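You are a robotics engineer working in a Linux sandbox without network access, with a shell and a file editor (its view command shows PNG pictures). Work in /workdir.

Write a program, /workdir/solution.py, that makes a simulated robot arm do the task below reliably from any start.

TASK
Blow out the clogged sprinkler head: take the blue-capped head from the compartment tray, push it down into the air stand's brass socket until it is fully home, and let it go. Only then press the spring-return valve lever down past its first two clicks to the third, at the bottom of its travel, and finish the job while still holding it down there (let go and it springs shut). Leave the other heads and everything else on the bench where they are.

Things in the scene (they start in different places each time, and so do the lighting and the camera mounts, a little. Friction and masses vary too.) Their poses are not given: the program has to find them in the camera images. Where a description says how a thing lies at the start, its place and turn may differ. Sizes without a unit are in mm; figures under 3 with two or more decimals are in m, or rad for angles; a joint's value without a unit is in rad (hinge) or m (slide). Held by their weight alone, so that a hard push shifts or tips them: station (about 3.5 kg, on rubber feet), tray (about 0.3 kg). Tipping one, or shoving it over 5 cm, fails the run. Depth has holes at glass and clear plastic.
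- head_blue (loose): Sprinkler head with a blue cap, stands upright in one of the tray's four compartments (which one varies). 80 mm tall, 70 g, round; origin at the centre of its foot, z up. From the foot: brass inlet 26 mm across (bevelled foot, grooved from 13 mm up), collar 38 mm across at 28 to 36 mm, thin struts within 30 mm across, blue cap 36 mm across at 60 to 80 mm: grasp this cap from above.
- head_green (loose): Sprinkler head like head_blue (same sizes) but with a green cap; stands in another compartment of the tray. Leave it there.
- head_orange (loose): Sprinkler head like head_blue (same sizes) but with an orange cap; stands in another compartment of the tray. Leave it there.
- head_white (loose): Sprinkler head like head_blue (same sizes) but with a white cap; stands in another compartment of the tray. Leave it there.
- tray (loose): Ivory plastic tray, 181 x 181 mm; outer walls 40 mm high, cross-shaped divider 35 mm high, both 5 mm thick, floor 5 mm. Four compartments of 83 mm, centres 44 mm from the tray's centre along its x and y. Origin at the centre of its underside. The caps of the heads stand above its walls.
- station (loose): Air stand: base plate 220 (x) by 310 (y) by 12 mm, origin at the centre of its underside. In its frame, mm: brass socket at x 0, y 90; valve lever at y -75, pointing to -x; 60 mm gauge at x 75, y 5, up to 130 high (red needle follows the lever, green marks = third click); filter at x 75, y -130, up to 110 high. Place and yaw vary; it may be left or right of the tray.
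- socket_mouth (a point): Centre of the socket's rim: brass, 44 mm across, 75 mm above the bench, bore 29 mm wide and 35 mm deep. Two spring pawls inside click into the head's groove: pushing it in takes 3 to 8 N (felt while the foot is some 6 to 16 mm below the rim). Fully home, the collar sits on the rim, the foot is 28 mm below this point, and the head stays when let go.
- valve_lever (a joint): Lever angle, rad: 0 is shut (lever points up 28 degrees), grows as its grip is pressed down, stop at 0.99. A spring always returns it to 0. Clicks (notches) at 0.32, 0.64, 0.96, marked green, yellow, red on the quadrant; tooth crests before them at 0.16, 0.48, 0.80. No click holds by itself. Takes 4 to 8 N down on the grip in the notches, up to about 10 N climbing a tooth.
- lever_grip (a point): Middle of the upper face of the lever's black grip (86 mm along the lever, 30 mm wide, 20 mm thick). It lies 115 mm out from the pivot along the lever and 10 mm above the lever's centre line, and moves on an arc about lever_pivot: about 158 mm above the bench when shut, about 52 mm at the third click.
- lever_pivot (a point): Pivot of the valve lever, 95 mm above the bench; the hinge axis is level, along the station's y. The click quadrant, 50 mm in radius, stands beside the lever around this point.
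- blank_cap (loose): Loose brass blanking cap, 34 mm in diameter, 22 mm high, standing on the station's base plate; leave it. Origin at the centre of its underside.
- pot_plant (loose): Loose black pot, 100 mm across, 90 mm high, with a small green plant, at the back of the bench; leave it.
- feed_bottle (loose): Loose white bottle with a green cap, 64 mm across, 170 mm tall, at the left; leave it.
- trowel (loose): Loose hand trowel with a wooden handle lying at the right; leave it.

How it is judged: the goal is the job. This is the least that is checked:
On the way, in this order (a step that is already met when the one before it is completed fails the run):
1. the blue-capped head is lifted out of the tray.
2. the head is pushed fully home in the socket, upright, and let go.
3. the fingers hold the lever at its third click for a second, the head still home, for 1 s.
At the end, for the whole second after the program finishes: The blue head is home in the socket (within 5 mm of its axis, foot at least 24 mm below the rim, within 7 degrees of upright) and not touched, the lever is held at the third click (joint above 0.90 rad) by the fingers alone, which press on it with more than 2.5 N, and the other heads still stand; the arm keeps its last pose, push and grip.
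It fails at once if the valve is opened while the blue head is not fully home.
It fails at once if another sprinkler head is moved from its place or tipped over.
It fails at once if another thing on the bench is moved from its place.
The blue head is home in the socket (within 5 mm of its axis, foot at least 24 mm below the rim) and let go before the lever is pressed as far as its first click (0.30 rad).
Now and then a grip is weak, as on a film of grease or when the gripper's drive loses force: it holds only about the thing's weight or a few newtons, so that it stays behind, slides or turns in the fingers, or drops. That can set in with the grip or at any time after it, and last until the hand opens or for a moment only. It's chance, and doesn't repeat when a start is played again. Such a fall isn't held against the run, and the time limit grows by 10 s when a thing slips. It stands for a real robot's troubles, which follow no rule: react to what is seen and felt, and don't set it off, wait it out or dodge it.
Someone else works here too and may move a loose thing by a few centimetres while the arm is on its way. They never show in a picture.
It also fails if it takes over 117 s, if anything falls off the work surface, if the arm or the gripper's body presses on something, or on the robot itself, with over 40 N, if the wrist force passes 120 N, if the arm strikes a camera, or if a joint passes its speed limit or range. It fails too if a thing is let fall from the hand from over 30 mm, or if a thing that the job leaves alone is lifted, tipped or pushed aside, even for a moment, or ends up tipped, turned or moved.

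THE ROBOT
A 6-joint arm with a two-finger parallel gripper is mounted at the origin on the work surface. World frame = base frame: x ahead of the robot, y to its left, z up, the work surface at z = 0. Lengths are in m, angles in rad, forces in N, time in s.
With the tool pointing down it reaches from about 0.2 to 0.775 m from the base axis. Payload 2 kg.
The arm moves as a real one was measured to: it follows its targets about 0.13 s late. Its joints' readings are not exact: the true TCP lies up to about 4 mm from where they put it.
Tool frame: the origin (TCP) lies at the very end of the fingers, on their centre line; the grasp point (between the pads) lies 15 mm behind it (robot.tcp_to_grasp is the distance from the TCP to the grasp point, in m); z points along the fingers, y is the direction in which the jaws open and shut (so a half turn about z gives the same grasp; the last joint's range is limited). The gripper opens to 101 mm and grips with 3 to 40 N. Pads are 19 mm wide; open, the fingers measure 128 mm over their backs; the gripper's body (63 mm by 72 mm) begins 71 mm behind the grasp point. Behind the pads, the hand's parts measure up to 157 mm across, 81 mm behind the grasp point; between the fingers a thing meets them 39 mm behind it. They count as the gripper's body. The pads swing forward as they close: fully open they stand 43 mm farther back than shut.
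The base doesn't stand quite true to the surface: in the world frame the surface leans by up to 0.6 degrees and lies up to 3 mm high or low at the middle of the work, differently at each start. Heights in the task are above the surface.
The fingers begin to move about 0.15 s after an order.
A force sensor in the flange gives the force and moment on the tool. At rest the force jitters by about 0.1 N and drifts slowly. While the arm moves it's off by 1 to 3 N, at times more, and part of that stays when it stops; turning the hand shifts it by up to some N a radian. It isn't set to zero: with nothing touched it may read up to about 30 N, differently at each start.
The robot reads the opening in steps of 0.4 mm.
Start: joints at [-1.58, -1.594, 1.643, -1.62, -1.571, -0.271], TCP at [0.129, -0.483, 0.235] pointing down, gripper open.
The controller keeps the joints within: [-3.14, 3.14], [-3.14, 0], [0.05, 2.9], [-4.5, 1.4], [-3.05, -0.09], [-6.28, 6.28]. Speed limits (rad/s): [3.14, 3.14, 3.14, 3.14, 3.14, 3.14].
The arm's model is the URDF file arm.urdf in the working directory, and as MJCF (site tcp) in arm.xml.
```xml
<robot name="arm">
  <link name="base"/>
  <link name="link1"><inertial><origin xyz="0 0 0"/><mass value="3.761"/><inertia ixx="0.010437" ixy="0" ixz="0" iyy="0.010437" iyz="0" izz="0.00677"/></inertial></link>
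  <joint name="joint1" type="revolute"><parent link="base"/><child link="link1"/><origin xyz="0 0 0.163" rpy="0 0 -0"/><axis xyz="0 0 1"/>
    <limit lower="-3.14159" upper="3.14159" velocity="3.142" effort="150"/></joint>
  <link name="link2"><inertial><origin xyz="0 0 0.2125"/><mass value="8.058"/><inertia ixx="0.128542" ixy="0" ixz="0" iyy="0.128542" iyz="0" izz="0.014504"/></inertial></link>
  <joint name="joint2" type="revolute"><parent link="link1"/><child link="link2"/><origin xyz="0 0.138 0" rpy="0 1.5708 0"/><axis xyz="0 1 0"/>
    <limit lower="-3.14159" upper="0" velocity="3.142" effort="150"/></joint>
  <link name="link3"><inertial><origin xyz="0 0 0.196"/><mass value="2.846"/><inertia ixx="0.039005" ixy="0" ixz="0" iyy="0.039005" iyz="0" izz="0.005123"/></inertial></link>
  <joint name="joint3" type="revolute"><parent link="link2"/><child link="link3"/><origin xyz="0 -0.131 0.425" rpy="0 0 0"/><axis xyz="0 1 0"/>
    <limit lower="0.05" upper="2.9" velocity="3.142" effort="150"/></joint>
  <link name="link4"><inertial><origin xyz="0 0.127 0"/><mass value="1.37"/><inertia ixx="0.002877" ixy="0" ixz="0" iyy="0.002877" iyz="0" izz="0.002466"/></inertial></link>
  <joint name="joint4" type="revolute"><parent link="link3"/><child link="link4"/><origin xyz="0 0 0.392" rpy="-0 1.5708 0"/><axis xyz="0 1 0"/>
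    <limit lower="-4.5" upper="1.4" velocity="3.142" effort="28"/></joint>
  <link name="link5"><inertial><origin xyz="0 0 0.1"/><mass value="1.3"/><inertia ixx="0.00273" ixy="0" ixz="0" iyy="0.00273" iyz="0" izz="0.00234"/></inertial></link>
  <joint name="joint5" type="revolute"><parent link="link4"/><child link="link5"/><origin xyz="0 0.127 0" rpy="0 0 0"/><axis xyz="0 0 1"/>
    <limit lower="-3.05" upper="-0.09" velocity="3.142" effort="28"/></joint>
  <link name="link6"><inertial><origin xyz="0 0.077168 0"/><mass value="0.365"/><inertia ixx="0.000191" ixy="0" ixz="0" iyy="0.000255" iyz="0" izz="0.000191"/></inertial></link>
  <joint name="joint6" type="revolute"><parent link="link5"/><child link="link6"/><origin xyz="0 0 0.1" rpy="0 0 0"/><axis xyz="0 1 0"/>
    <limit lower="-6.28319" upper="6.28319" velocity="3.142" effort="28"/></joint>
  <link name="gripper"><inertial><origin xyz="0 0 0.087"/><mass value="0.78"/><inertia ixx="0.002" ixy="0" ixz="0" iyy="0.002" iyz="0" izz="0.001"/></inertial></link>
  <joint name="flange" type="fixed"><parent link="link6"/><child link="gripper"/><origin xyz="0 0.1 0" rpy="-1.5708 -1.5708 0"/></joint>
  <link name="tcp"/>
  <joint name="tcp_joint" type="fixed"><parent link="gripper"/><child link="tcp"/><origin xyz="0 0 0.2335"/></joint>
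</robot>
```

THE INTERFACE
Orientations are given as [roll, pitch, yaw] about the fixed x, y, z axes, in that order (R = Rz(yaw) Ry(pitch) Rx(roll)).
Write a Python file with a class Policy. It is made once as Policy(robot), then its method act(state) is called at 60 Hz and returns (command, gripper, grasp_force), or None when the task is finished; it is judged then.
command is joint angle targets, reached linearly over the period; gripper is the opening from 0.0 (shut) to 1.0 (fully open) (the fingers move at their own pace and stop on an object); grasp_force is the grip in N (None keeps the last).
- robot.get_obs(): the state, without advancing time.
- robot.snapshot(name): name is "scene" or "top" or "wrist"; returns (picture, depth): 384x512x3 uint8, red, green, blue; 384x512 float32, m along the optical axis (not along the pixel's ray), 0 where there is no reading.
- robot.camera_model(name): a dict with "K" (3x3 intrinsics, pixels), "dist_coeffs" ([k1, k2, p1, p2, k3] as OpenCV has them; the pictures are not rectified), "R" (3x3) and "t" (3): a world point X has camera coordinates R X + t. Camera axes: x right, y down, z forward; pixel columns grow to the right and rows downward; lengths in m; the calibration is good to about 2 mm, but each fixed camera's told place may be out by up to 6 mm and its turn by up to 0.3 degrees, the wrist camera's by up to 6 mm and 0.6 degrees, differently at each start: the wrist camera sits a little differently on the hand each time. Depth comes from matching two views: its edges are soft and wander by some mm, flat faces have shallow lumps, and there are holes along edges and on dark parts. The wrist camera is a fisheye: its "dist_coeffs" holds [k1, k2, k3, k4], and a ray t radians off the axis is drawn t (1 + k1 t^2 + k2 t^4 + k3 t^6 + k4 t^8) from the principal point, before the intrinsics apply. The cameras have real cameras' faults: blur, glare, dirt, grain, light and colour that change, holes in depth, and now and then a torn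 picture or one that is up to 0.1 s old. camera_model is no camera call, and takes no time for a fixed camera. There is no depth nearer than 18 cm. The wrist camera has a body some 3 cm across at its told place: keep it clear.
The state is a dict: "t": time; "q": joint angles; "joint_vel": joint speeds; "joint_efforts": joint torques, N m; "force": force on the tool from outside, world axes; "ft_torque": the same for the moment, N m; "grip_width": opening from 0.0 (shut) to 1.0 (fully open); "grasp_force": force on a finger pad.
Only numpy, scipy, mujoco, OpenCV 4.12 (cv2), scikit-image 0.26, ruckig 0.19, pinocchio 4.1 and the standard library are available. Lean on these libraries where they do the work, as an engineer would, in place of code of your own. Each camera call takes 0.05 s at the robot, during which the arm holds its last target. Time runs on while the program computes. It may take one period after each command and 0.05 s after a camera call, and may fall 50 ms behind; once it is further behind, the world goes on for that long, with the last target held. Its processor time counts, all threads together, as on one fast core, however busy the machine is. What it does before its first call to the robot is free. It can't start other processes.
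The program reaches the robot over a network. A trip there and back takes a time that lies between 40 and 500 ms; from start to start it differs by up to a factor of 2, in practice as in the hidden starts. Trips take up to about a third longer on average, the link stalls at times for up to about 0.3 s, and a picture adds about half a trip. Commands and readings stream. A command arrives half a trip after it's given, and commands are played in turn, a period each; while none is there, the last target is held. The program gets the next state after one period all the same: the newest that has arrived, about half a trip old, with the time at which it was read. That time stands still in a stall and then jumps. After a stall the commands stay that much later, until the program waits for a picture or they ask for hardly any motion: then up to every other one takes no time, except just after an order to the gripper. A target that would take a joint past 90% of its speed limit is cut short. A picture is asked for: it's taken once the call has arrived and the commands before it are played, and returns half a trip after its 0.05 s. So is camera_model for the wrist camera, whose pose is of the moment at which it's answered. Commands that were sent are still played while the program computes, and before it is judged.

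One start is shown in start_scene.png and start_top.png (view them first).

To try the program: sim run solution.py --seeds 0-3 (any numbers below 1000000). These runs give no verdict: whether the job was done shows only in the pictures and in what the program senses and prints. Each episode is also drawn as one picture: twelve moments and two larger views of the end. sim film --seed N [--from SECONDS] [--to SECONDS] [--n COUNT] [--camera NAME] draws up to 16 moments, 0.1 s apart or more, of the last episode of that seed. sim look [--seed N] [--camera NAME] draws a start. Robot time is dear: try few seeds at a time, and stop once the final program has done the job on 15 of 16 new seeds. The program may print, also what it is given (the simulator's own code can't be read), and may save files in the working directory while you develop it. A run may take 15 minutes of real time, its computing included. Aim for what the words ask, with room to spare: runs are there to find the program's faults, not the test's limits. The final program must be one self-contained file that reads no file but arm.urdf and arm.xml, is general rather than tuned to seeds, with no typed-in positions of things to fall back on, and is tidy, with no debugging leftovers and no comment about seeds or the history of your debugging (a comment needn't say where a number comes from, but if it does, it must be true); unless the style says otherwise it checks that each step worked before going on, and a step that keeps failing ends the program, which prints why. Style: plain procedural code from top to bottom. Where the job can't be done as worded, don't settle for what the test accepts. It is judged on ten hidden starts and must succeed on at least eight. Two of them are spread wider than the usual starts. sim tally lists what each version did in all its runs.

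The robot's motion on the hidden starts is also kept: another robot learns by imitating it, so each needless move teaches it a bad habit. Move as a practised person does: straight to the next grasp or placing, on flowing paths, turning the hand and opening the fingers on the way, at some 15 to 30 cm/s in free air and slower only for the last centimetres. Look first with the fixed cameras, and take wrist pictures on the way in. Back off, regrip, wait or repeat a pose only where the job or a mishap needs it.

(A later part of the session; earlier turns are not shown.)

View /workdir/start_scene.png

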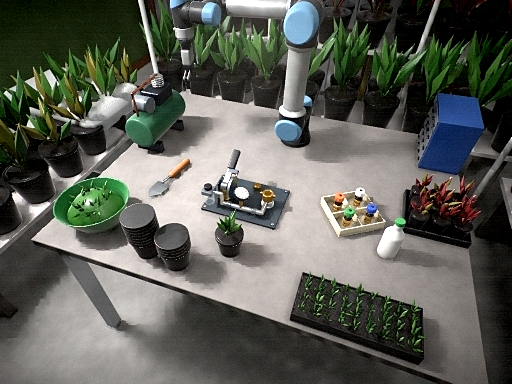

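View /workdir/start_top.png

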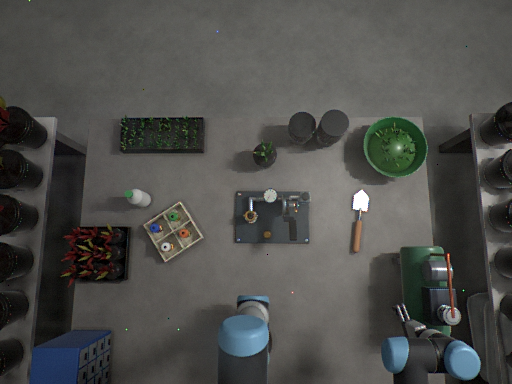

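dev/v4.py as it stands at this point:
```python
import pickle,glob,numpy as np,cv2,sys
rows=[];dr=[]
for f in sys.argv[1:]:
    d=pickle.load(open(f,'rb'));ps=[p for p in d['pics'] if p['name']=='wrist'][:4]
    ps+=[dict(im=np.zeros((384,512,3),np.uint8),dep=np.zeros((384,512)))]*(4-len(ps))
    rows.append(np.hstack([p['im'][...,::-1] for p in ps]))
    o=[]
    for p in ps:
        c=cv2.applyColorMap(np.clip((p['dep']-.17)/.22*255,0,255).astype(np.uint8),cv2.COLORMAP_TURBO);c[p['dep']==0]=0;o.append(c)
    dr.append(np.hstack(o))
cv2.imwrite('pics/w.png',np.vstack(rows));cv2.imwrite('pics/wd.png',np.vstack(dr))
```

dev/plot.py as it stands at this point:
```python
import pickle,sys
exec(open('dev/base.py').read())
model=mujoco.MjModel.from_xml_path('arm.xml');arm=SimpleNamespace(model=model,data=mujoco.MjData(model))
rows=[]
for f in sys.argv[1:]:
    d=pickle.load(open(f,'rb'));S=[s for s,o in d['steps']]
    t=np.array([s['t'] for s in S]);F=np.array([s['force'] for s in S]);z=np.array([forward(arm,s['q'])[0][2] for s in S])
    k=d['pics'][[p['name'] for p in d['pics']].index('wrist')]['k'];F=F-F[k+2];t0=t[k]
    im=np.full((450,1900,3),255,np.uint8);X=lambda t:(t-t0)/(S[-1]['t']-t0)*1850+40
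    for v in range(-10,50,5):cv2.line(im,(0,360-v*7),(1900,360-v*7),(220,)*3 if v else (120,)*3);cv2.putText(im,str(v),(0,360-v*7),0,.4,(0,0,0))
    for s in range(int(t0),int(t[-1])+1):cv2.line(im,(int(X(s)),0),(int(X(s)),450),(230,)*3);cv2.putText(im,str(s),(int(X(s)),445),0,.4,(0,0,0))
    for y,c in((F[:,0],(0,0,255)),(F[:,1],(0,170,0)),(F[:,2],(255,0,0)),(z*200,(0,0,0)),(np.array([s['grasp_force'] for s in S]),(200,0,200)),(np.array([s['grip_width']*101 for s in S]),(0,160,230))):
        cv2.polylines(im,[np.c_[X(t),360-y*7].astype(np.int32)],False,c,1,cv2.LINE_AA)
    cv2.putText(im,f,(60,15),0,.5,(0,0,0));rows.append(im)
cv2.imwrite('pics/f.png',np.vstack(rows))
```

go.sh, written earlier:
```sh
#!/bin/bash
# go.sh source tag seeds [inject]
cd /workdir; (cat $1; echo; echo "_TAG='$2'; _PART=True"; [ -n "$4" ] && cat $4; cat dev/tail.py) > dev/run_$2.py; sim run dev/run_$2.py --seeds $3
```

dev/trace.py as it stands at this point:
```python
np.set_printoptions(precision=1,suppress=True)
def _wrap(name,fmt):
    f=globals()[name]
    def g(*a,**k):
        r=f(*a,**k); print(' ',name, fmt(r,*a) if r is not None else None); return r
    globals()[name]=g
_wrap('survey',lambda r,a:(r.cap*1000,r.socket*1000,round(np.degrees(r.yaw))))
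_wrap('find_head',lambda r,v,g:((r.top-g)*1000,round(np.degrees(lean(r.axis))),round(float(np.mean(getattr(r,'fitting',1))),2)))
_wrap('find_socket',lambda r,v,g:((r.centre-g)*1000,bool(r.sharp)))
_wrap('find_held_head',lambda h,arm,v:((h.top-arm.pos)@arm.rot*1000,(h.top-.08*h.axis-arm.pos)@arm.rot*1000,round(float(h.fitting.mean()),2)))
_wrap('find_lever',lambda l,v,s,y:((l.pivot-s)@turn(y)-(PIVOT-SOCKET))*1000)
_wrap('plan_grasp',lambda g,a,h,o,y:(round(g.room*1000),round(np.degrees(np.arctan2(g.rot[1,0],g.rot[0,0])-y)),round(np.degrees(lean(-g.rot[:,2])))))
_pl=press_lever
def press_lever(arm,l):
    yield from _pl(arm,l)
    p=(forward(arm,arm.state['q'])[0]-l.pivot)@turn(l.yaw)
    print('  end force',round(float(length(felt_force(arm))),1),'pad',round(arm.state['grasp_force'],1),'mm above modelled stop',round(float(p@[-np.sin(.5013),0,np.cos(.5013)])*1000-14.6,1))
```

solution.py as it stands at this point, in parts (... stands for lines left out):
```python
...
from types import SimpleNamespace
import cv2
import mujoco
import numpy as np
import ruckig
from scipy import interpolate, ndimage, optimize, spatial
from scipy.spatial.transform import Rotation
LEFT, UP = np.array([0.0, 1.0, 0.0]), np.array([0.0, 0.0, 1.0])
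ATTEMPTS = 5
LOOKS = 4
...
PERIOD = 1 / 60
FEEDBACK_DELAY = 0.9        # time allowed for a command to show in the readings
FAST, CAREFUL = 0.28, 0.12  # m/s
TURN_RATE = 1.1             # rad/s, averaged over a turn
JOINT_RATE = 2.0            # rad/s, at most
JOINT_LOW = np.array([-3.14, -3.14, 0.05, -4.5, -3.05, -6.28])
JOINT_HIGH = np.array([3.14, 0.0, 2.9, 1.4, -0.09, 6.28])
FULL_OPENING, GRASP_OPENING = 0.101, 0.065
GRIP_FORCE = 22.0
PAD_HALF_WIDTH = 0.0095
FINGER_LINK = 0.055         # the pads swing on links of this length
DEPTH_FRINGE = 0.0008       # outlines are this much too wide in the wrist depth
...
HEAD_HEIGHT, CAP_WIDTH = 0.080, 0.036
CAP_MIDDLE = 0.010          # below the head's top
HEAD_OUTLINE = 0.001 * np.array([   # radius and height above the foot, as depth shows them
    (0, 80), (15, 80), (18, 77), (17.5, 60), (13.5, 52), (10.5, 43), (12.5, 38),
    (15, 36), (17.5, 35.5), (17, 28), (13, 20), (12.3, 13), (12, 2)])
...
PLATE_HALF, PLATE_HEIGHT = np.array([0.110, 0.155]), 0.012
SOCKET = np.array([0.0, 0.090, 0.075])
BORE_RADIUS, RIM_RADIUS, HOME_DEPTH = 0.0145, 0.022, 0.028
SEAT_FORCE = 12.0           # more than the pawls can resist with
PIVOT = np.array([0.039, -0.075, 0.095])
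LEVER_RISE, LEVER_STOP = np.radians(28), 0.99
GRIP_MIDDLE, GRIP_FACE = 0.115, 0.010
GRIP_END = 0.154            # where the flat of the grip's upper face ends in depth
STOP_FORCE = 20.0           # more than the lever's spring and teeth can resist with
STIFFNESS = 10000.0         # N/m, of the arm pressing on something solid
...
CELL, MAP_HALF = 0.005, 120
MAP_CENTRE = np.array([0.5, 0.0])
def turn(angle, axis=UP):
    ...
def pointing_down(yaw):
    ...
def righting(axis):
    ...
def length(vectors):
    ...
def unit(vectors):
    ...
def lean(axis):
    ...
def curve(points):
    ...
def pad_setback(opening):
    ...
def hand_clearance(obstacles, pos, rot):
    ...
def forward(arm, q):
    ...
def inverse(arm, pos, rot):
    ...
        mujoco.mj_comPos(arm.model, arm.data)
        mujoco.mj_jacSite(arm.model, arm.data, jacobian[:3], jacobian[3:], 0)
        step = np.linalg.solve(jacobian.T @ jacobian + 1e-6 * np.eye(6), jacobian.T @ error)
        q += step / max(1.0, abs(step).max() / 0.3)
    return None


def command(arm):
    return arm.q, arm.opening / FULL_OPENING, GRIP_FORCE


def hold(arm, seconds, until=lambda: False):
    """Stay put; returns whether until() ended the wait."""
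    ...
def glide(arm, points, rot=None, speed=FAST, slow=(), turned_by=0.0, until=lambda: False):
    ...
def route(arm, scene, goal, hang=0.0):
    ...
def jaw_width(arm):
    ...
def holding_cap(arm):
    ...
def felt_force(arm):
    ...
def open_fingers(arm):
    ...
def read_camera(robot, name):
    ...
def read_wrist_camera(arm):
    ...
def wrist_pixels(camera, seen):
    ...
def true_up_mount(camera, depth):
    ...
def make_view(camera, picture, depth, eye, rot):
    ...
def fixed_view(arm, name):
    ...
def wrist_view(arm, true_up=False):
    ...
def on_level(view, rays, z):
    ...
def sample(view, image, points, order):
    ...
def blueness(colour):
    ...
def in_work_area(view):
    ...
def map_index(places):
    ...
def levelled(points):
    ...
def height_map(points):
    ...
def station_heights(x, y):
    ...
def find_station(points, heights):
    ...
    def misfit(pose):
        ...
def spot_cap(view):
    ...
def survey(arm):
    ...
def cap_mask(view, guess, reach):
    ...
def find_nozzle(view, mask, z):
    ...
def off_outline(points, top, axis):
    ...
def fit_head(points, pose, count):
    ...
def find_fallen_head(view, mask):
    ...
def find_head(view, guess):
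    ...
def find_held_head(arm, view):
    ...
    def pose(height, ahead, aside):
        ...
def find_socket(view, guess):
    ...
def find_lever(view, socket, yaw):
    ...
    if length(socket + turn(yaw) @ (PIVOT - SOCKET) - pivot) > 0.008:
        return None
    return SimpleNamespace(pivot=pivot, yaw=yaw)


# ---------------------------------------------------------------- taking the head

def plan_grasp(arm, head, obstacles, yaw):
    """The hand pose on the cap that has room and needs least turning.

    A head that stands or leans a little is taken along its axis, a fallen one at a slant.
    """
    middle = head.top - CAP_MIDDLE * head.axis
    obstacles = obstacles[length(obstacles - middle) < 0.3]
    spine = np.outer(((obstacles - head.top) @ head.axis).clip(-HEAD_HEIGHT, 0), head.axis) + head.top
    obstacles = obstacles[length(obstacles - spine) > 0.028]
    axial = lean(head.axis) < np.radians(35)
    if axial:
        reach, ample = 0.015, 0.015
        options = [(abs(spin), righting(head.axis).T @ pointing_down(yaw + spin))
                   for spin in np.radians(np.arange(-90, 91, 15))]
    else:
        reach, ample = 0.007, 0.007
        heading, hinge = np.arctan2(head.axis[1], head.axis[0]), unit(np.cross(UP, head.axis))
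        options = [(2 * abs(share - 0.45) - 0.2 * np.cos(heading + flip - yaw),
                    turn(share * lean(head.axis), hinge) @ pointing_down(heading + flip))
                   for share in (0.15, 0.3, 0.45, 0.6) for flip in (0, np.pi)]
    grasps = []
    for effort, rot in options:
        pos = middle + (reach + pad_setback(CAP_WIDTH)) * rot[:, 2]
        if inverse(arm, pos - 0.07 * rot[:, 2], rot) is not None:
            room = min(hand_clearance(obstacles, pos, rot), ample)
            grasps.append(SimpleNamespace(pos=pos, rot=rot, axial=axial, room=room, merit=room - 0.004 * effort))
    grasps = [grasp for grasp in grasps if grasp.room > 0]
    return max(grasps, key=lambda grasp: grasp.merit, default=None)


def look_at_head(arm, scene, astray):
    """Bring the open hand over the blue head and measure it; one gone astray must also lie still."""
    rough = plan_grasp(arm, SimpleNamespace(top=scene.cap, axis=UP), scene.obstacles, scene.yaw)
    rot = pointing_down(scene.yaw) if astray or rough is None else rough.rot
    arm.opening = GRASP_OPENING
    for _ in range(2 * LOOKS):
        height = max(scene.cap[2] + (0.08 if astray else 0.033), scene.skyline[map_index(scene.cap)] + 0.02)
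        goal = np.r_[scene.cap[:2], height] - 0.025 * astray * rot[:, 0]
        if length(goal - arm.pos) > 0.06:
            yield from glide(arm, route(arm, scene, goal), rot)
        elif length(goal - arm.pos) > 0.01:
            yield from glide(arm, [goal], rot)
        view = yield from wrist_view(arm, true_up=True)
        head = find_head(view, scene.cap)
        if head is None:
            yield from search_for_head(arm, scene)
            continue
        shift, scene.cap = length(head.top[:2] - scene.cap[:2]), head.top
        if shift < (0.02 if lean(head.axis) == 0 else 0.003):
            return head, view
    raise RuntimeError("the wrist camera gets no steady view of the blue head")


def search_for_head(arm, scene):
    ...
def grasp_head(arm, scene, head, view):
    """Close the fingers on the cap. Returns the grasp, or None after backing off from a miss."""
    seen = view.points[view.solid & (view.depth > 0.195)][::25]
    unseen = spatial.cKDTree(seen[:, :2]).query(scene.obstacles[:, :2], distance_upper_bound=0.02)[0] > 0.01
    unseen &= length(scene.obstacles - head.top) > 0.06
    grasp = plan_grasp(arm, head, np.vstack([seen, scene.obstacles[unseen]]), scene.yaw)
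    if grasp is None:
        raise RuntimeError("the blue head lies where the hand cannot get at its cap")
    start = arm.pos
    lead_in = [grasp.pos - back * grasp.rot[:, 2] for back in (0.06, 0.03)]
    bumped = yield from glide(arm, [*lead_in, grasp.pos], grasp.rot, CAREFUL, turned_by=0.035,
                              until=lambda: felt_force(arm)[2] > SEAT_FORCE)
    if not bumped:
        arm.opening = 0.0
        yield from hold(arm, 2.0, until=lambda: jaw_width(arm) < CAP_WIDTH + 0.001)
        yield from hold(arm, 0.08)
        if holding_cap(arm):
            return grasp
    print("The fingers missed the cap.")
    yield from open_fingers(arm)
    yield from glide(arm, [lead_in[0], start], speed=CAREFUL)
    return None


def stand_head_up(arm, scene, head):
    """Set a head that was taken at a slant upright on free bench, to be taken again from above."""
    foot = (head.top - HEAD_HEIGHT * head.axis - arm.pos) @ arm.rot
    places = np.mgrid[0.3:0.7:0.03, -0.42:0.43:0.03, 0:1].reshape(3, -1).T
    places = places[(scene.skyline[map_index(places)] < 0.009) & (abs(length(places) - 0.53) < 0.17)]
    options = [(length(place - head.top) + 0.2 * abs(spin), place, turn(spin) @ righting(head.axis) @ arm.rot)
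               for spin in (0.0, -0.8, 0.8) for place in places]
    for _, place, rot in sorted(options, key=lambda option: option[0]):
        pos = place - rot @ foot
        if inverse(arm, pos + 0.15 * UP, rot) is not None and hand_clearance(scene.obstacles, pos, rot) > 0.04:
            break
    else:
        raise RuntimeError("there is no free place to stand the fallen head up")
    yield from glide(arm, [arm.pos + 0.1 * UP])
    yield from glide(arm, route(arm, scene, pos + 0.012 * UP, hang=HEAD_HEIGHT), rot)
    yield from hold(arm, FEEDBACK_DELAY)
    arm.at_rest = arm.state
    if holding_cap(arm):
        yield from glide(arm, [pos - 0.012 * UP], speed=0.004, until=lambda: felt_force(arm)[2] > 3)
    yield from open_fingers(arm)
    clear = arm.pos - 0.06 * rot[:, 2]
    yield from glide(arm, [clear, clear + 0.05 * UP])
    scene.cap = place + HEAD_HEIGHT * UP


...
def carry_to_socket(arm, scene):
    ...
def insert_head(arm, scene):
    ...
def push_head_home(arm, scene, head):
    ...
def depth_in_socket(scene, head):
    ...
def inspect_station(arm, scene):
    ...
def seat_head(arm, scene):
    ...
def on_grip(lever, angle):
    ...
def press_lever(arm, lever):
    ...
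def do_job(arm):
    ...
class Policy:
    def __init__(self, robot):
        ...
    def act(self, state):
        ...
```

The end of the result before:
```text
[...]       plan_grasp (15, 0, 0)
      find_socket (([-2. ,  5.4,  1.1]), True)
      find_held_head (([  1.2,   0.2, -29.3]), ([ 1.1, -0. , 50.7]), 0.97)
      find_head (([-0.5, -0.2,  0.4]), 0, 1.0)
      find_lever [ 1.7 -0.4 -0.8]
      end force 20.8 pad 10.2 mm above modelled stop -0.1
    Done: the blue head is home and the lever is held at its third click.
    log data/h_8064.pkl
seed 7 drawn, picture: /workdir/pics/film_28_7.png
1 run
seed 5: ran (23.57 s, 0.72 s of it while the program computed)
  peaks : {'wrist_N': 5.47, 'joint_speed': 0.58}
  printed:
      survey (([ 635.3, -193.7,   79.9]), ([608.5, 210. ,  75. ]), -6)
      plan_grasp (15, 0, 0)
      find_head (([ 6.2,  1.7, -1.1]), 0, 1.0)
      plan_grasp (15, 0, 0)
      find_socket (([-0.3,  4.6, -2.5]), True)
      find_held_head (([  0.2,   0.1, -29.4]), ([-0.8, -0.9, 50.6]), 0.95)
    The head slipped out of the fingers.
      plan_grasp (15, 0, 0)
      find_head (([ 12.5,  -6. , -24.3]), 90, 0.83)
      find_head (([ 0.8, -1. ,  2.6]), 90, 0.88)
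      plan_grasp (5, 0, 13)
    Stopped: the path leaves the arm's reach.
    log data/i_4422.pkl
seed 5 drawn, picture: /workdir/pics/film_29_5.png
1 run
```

```bash
cd /workdir; python3 dev/v4.py data/h_8064.pkl data/i_4422.pkl; python3 - <<'E'
import pickle,sys
sys.path.insert(0,'.');from solution import *
np.set_printoptions(precision=3,suppress=True)
model=mujoco.MjModel.from_xml_path('arm.xml');arm=SimpleNamespace(model=model,data=mujoco.MjData(model))
d=pickle.load(open('data/i_4422.pkl','rb'))
for s,o in d['steps'][-122:-1:12]:print(o[0],*[x if x.ndim==1 else x[:,2] for x in forward(arm,o[0])])
E
```

View /workdir/pics/film_29_5.png

View /workdir/pics/w.png

```text
[ 0.125 -1.317  1.611 -1.646 -1.518  0.232] [0.484 0.213 0.114] [-0.221  0.025 -0.975]
[ 0.143 -1.422  1.684 -1.736 -1.545  0.254] [0.483 0.213 0.14 ] [-0.1    0.011 -0.995]
[ 0.189 -1.601  1.875 -1.987 -1.615  0.299] [0.479 0.213 0.166] [ 0.147 -0.017 -0.989]
[ 0.252 -1.751  2.095 -2.281 -1.707  0.34 ] [0.466 0.212 0.176] [ 0.377 -0.043 -0.925]
[ 0.311 -1.804  2.273 -2.56  -1.791  0.365] [0.457 0.211 0.167] [ 0.528 -0.06  -0.847]
[ 0.38  -1.787  2.435 -2.888 -1.892  0.38 ] [0.45  0.21  0.155] [ 0.664 -0.075 -0.744]
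[ 0.444 -1.689  2.553 -3.229 -1.989  0.379] [0.445 0.21  0.145] [ 0.764 -0.087 -0.64 ]
[ 0.49  -1.559  2.617 -3.514 -2.061  0.368] [0.441 0.21  0.137] [ 0.824 -0.094 -0.559]
[ 0.531 -1.389  2.657 -3.807 -2.126  0.347] [0.438 0.209 0.129] [ 0.871 -0.099 -0.481]
[ 0.571 -1.177  2.67  -4.124 -2.189  0.314] [0.436 0.209 0.119] [ 0.911 -0.104 -0.398]
[ 0.605 -0.944  2.65  -4.437 -2.246  0.267] [0.433 0.209 0.106] [ 0.944 -0.107 -0.312]
```

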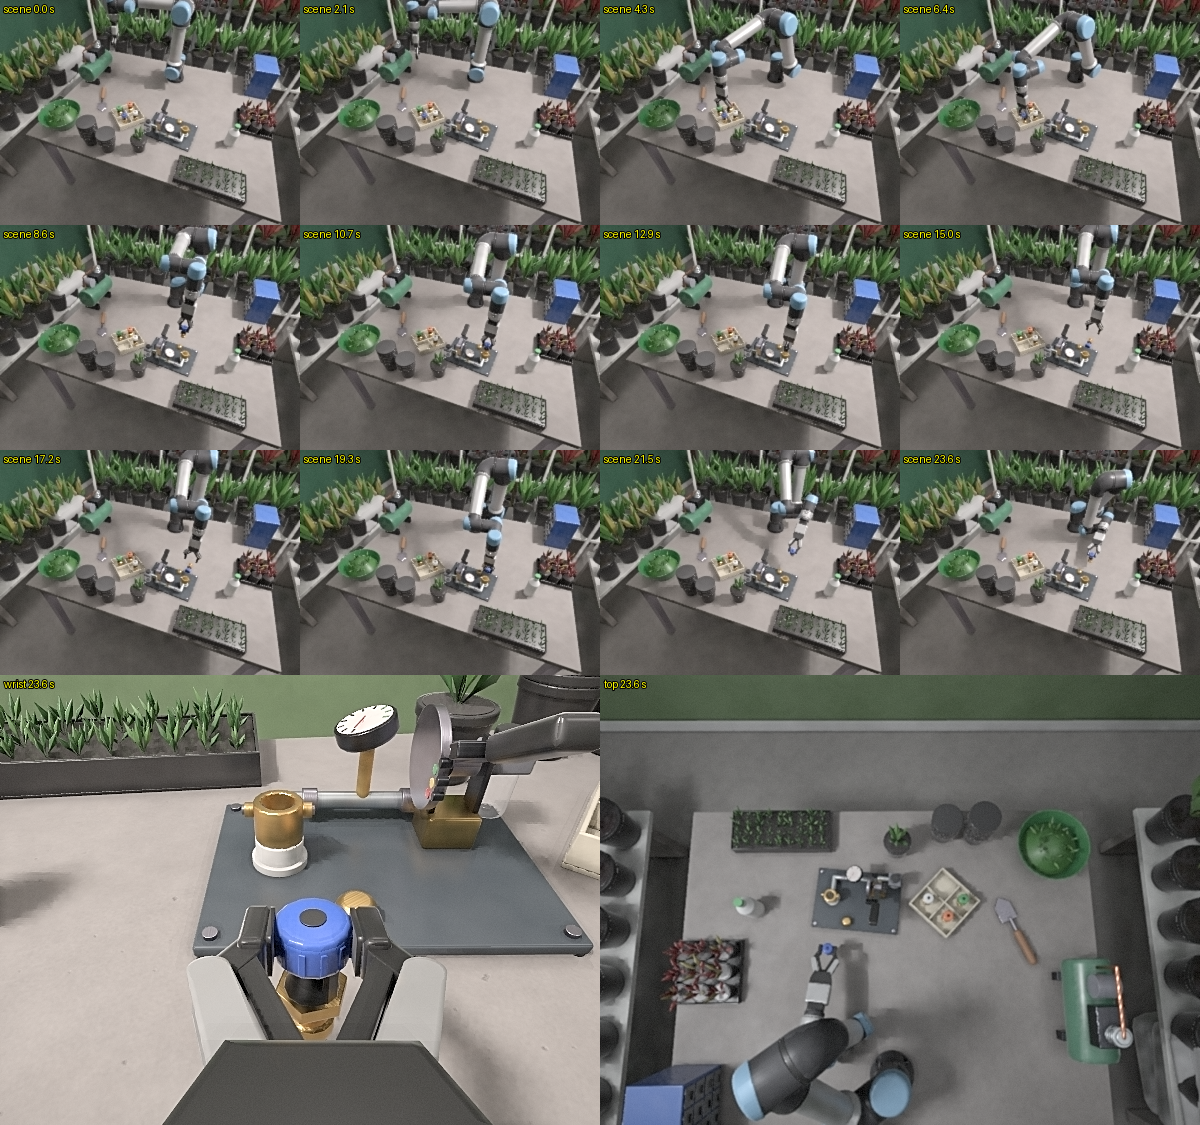

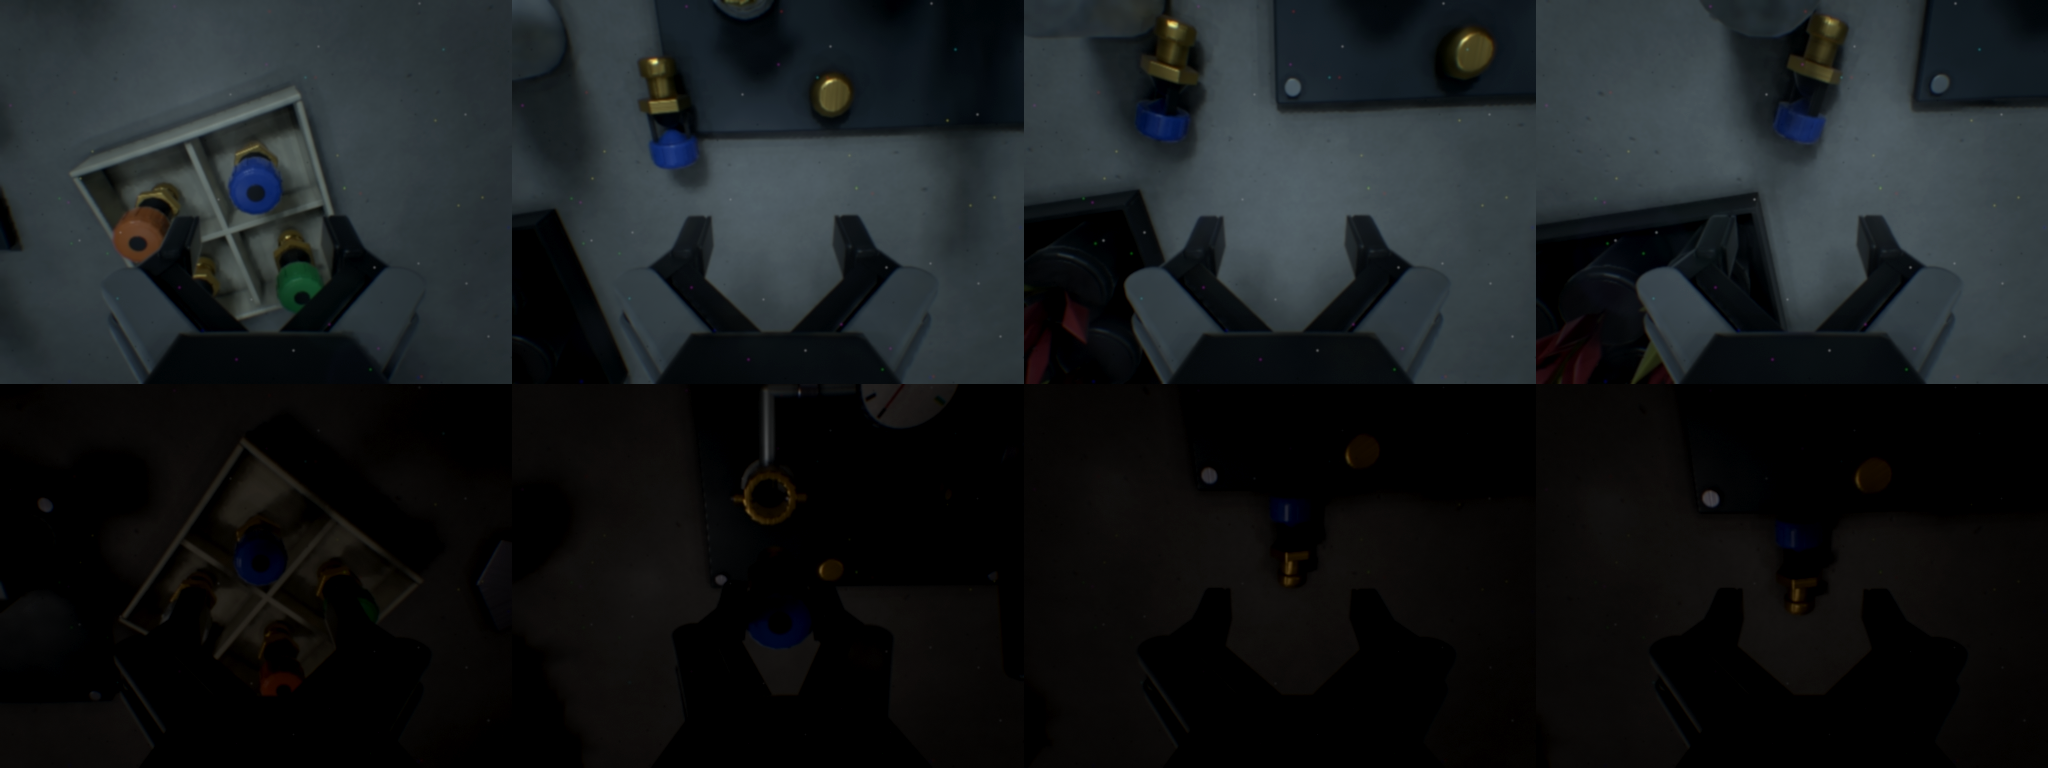

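```bash
cd /workdir; python3 - <<'E'
s=open('solution.py').read()
def rep(a,b):
    global s
    assert s.count(a)==1,a
    s=s.replace(a,b)
rep('''def command(arm):''','''def reachable(arm, scene, pos, rot):
    """Whether the arm can take this pose without folding up or bringing its wrist near anything."""
    q = inverse(arm, pos, rot)
    if q is None or q[2] > 2.6:
        return False
    wrist = np.array([arm.data.body(name).xpos for name in ("link4", "link5", "link6")])
    below = np.where(abs(wrist[:, 1]) < 0.48, scene.skyline[map_index(wrist)], 0.22)
    return np.all(wrist[:, 2] > below + 0.11)


def command(arm):''')
rep("for spin in (0.0, -0.8, 0.8) for place in places]","for spin in (0.0, -0.8, 0.8, -1.6, 1.6) for place in places]")
rep("np.mgrid[0.3:0.7:0.03, -0.42:0.43:0.03, 0:1]","np.mgrid[0.3:0.7:0.04, -0.4:0.41:0.04, 0:1]")
rep("    options = [(length(place - head.top) + 0.2 * abs(spin), place, turn(spin) @ righting(head.axis) @ arm.rot)","    righted = righting(head.axis) @ arm.rot\n    options = [(length(place - head.top) + 0.1 * abs(spin), place, turn(spin) @ righted)")
rep("        if inverse(arm, pos + 0.15 * UP, rot) is not None and hand_clearance(scene.obstacles, pos, rot) > 0.04:\n",
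"""        if (all(reachable(arm, scene, pos + rise * UP, rot) for rise in (-0.012, 0.15))
                and hand_clearance(scene.obstacles, pos, rot) > 0.04):
""")
rep("        if inverse(arm, pos - 0.07 * rot[:, 2], rot) is not None:\n","        if inverse(arm, pos - 0.07 * rot[:, 2], rot) is not None and (axial or reachable(arm, scene, pos, rot)):\n")
rep("def plan_grasp(arm, head, obstacles, yaw):","def plan_grasp(arm, scene, head, obstacles):")
rep("pointing_down(yaw + spin))","pointing_down(scene.yaw + spin))");rep("heading + flip - yaw)","heading + flip - scene.yaw)")
rep("plan_grasp(arm, SimpleNamespace(top=scene.cap, axis=UP), scene.obstacles, scene.yaw)","plan_grasp(arm, scene, SimpleNamespace(top=scene.cap, axis=UP), scene.obstacles)")
rep("plan_grasp(arm, head, np.vstack([seen, scene.obstacles[unseen]]), scene.yaw)","plan_grasp(arm, scene, head, np.vstack([seen, scene.obstacles[unseen]]))")
rep('''    yield from glide(arm, [arm.pos + 0.1 * UP])
    yield from glide(arm, route(arm, scene, pos + 0.012 * UP, hang=HEAD_HEIGHT), rot)
''','''    yield from glide(arm, [np.r_[arm.pos[:2], 0.2]])
    yield from glide(arm, [*route(arm, scene, pos + 0.1 * UP, hang=HEAD_HEIGHT), pos + 0.012 * UP], rot,
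                     turned_by=0.06)
''')
rep("    yield from glide(arm, [clear, clear + 0.05 * UP])\n","    yield from glide(arm, [clear, clear + 0.08 * UP])\n")
rep("clear = arm.pos - 0.06 * rot[:, 2]","clear = arm.pos - 0.02 * rot[:, 2] + 0.02 * UP")
open('solution.py','w').write(s)
E
sed -i 's/lambda g,a,h,o,y:/lambda g,a,sc,h,o:/; s/g.rot\[0,0\])-y)/g.rot[0,0])-sc.yaw)/' dev/trace.py
sed 's/<.116/<.107/' dev/i_sock.py > dev/i_part.py
cat > dev/i_weak.py <<'E'
def _inject(s,st,o):
    return (o[0],o[1],3.0) if len(s.log['pics']) in (2,3) else o
E
dev/go.sh solution.py i 5 dev/i_sock.py; dev/go.sh solution.py j 3 dev/i_part.py; dev/go.sh solution.py k 6 dev/i_weak.py; python3 dev/plot.py data/i_* data/j_* data/k_*
```

View /workdir/pics/f.png

```text
seed 5: ran (50.56 s, 0.71 s of it while the program computed)
  peaks : {'wrist_N': 28.14, 'joint_speed': 0.54}
  printed:
      survey (([ 635.3, -193.7,   79.9]), ([608.5, 210. ,  75. ]), -6)
      plan_grasp (15, 0, 0)
      find_head (([ 6.1,  1.7, -1.1]), 0, 1.0)
      plan_grasp (15, 0, 0)
      find_socket (([-0.3,  4.6, -2.7]), True)
      find_held_head (([  0.3,   0. , -29.1]), ([-0.2, -0.8, 50.9]), 0.94)
    The head slipped out of the fingers.
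      plan_grasp (15, 0, 0)
      find_head (([ 11.3,   7.5, -14.2]), 77, 0.94)
      find_head (([ 1. , -1.2,  4. ]), 77, 0.93)
      plan_grasp (7, 5, 34)
      plan_grasp (15, 0, 0)
      find_head (([ 1. , -0.2,  0.3]), 0, 1.0)
      plan_grasp (15, 0, 0)
      find_socket (([-0.1, -0.2,  3. ]), True)
      find_held_head (([  1.6,  -0.1, -29.4]), ([ 0.7, -0.5, 50.6]), 0.94)
      find_head (([ 0.7, -1.6,  0.4]), 0, 1.0)
      find_lever [ 0.8 -1.6 -0.8]
      end force 18.1 pad 8.4 mm above modelled stop -1.8
    Done: the blue head is home and the lever is held at its third click.
    log data/i_4422.pkl
seed 5 drawn, picture: /workdir/pics/film_30_5.png
1 run
seed 3: ran (36.38 s, 0.63 s of it while the program computed)
  peaks : {'wrist_N': 22.2, 'joint_speed': 0.51}
  printed:
      survey (([ 474.2, -310.4,   82.4]), ([444.9, 399.3,  75. ]), 2)
      plan_grasp (15, 0, 0)
      find_head (([ 2. ,  4.3, -3.7]), 0, 1.0)
      plan_grasp (15, 0, 0)
      find_socket (([-2.7,  9.2, -4.3]), True)
      find_held_head (([ -0.2,  -0.2, -29.2]), ([ 1.8, -0.5, 50.7]), 0.93)
    The head slipped out of the fingers.
      plan_grasp (15, 0, 0)
      find_head (([-25.2,   0.6,  -2.6]), 28, 0.9)
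      find_head (([ 0. ,  0.2, -0.4]), 28, 0.92)
      plan_grasp (15, 0, 28)
      find_socket (([ 1.2, -0.6,  2.3]), True)
      find_held_head (([  0.5,  -0. , -27.2]), ([ 0.4,  1.2, 52.8]), 0.93)
      find_head (([-0.9, -0.6,  0.7]), 0, 1.0)
      find_lever [ 0.  -0.6 -1.2]
      end force 19.3 pad 9.4 mm above modelled stop -1.8
    Done: the blue head is home and the lever is held at its third click.
    log data/j_3059.pkl
seed 3 drawn, picture: /workdir/pics/film_31_3.png
1 run
seed 6: ran (33.12 s, 0.29 s of it while the program computed)
  peaks : {'wrist_N': 23.14, 'joint_speed': 0.29}
  printed:
      survey (([454.2, 251.6,  87.1]), ([449.9, -50.3,  75. ]), -3)
      plan_grasp (15, 0, 0)
      find_head (([4.2, 8.7, 2. ]), 0, 1.0)
      plan_grasp (15, 0, 0)
      find_socket (([3.3, 7.2, 3.8]), True)
      find_held_head (([ -0.1,   0.1, -29.2]), ([ 0.2,  0.1, 50.8]), 0.89)
      find_head (([-0.8, -0.4,  0.8]), 0, 1.0)
      find_lever [2.  0.3 0.7]
      end force 23.1 pad 10.9 mm above modelled stop -1.4
    Done: the blue head is home and the lever is held at its third click.
    log data/k_6075.pkl
seed 6 drawn, picture: /workdir/pics/film_32_6.png
1 run
```

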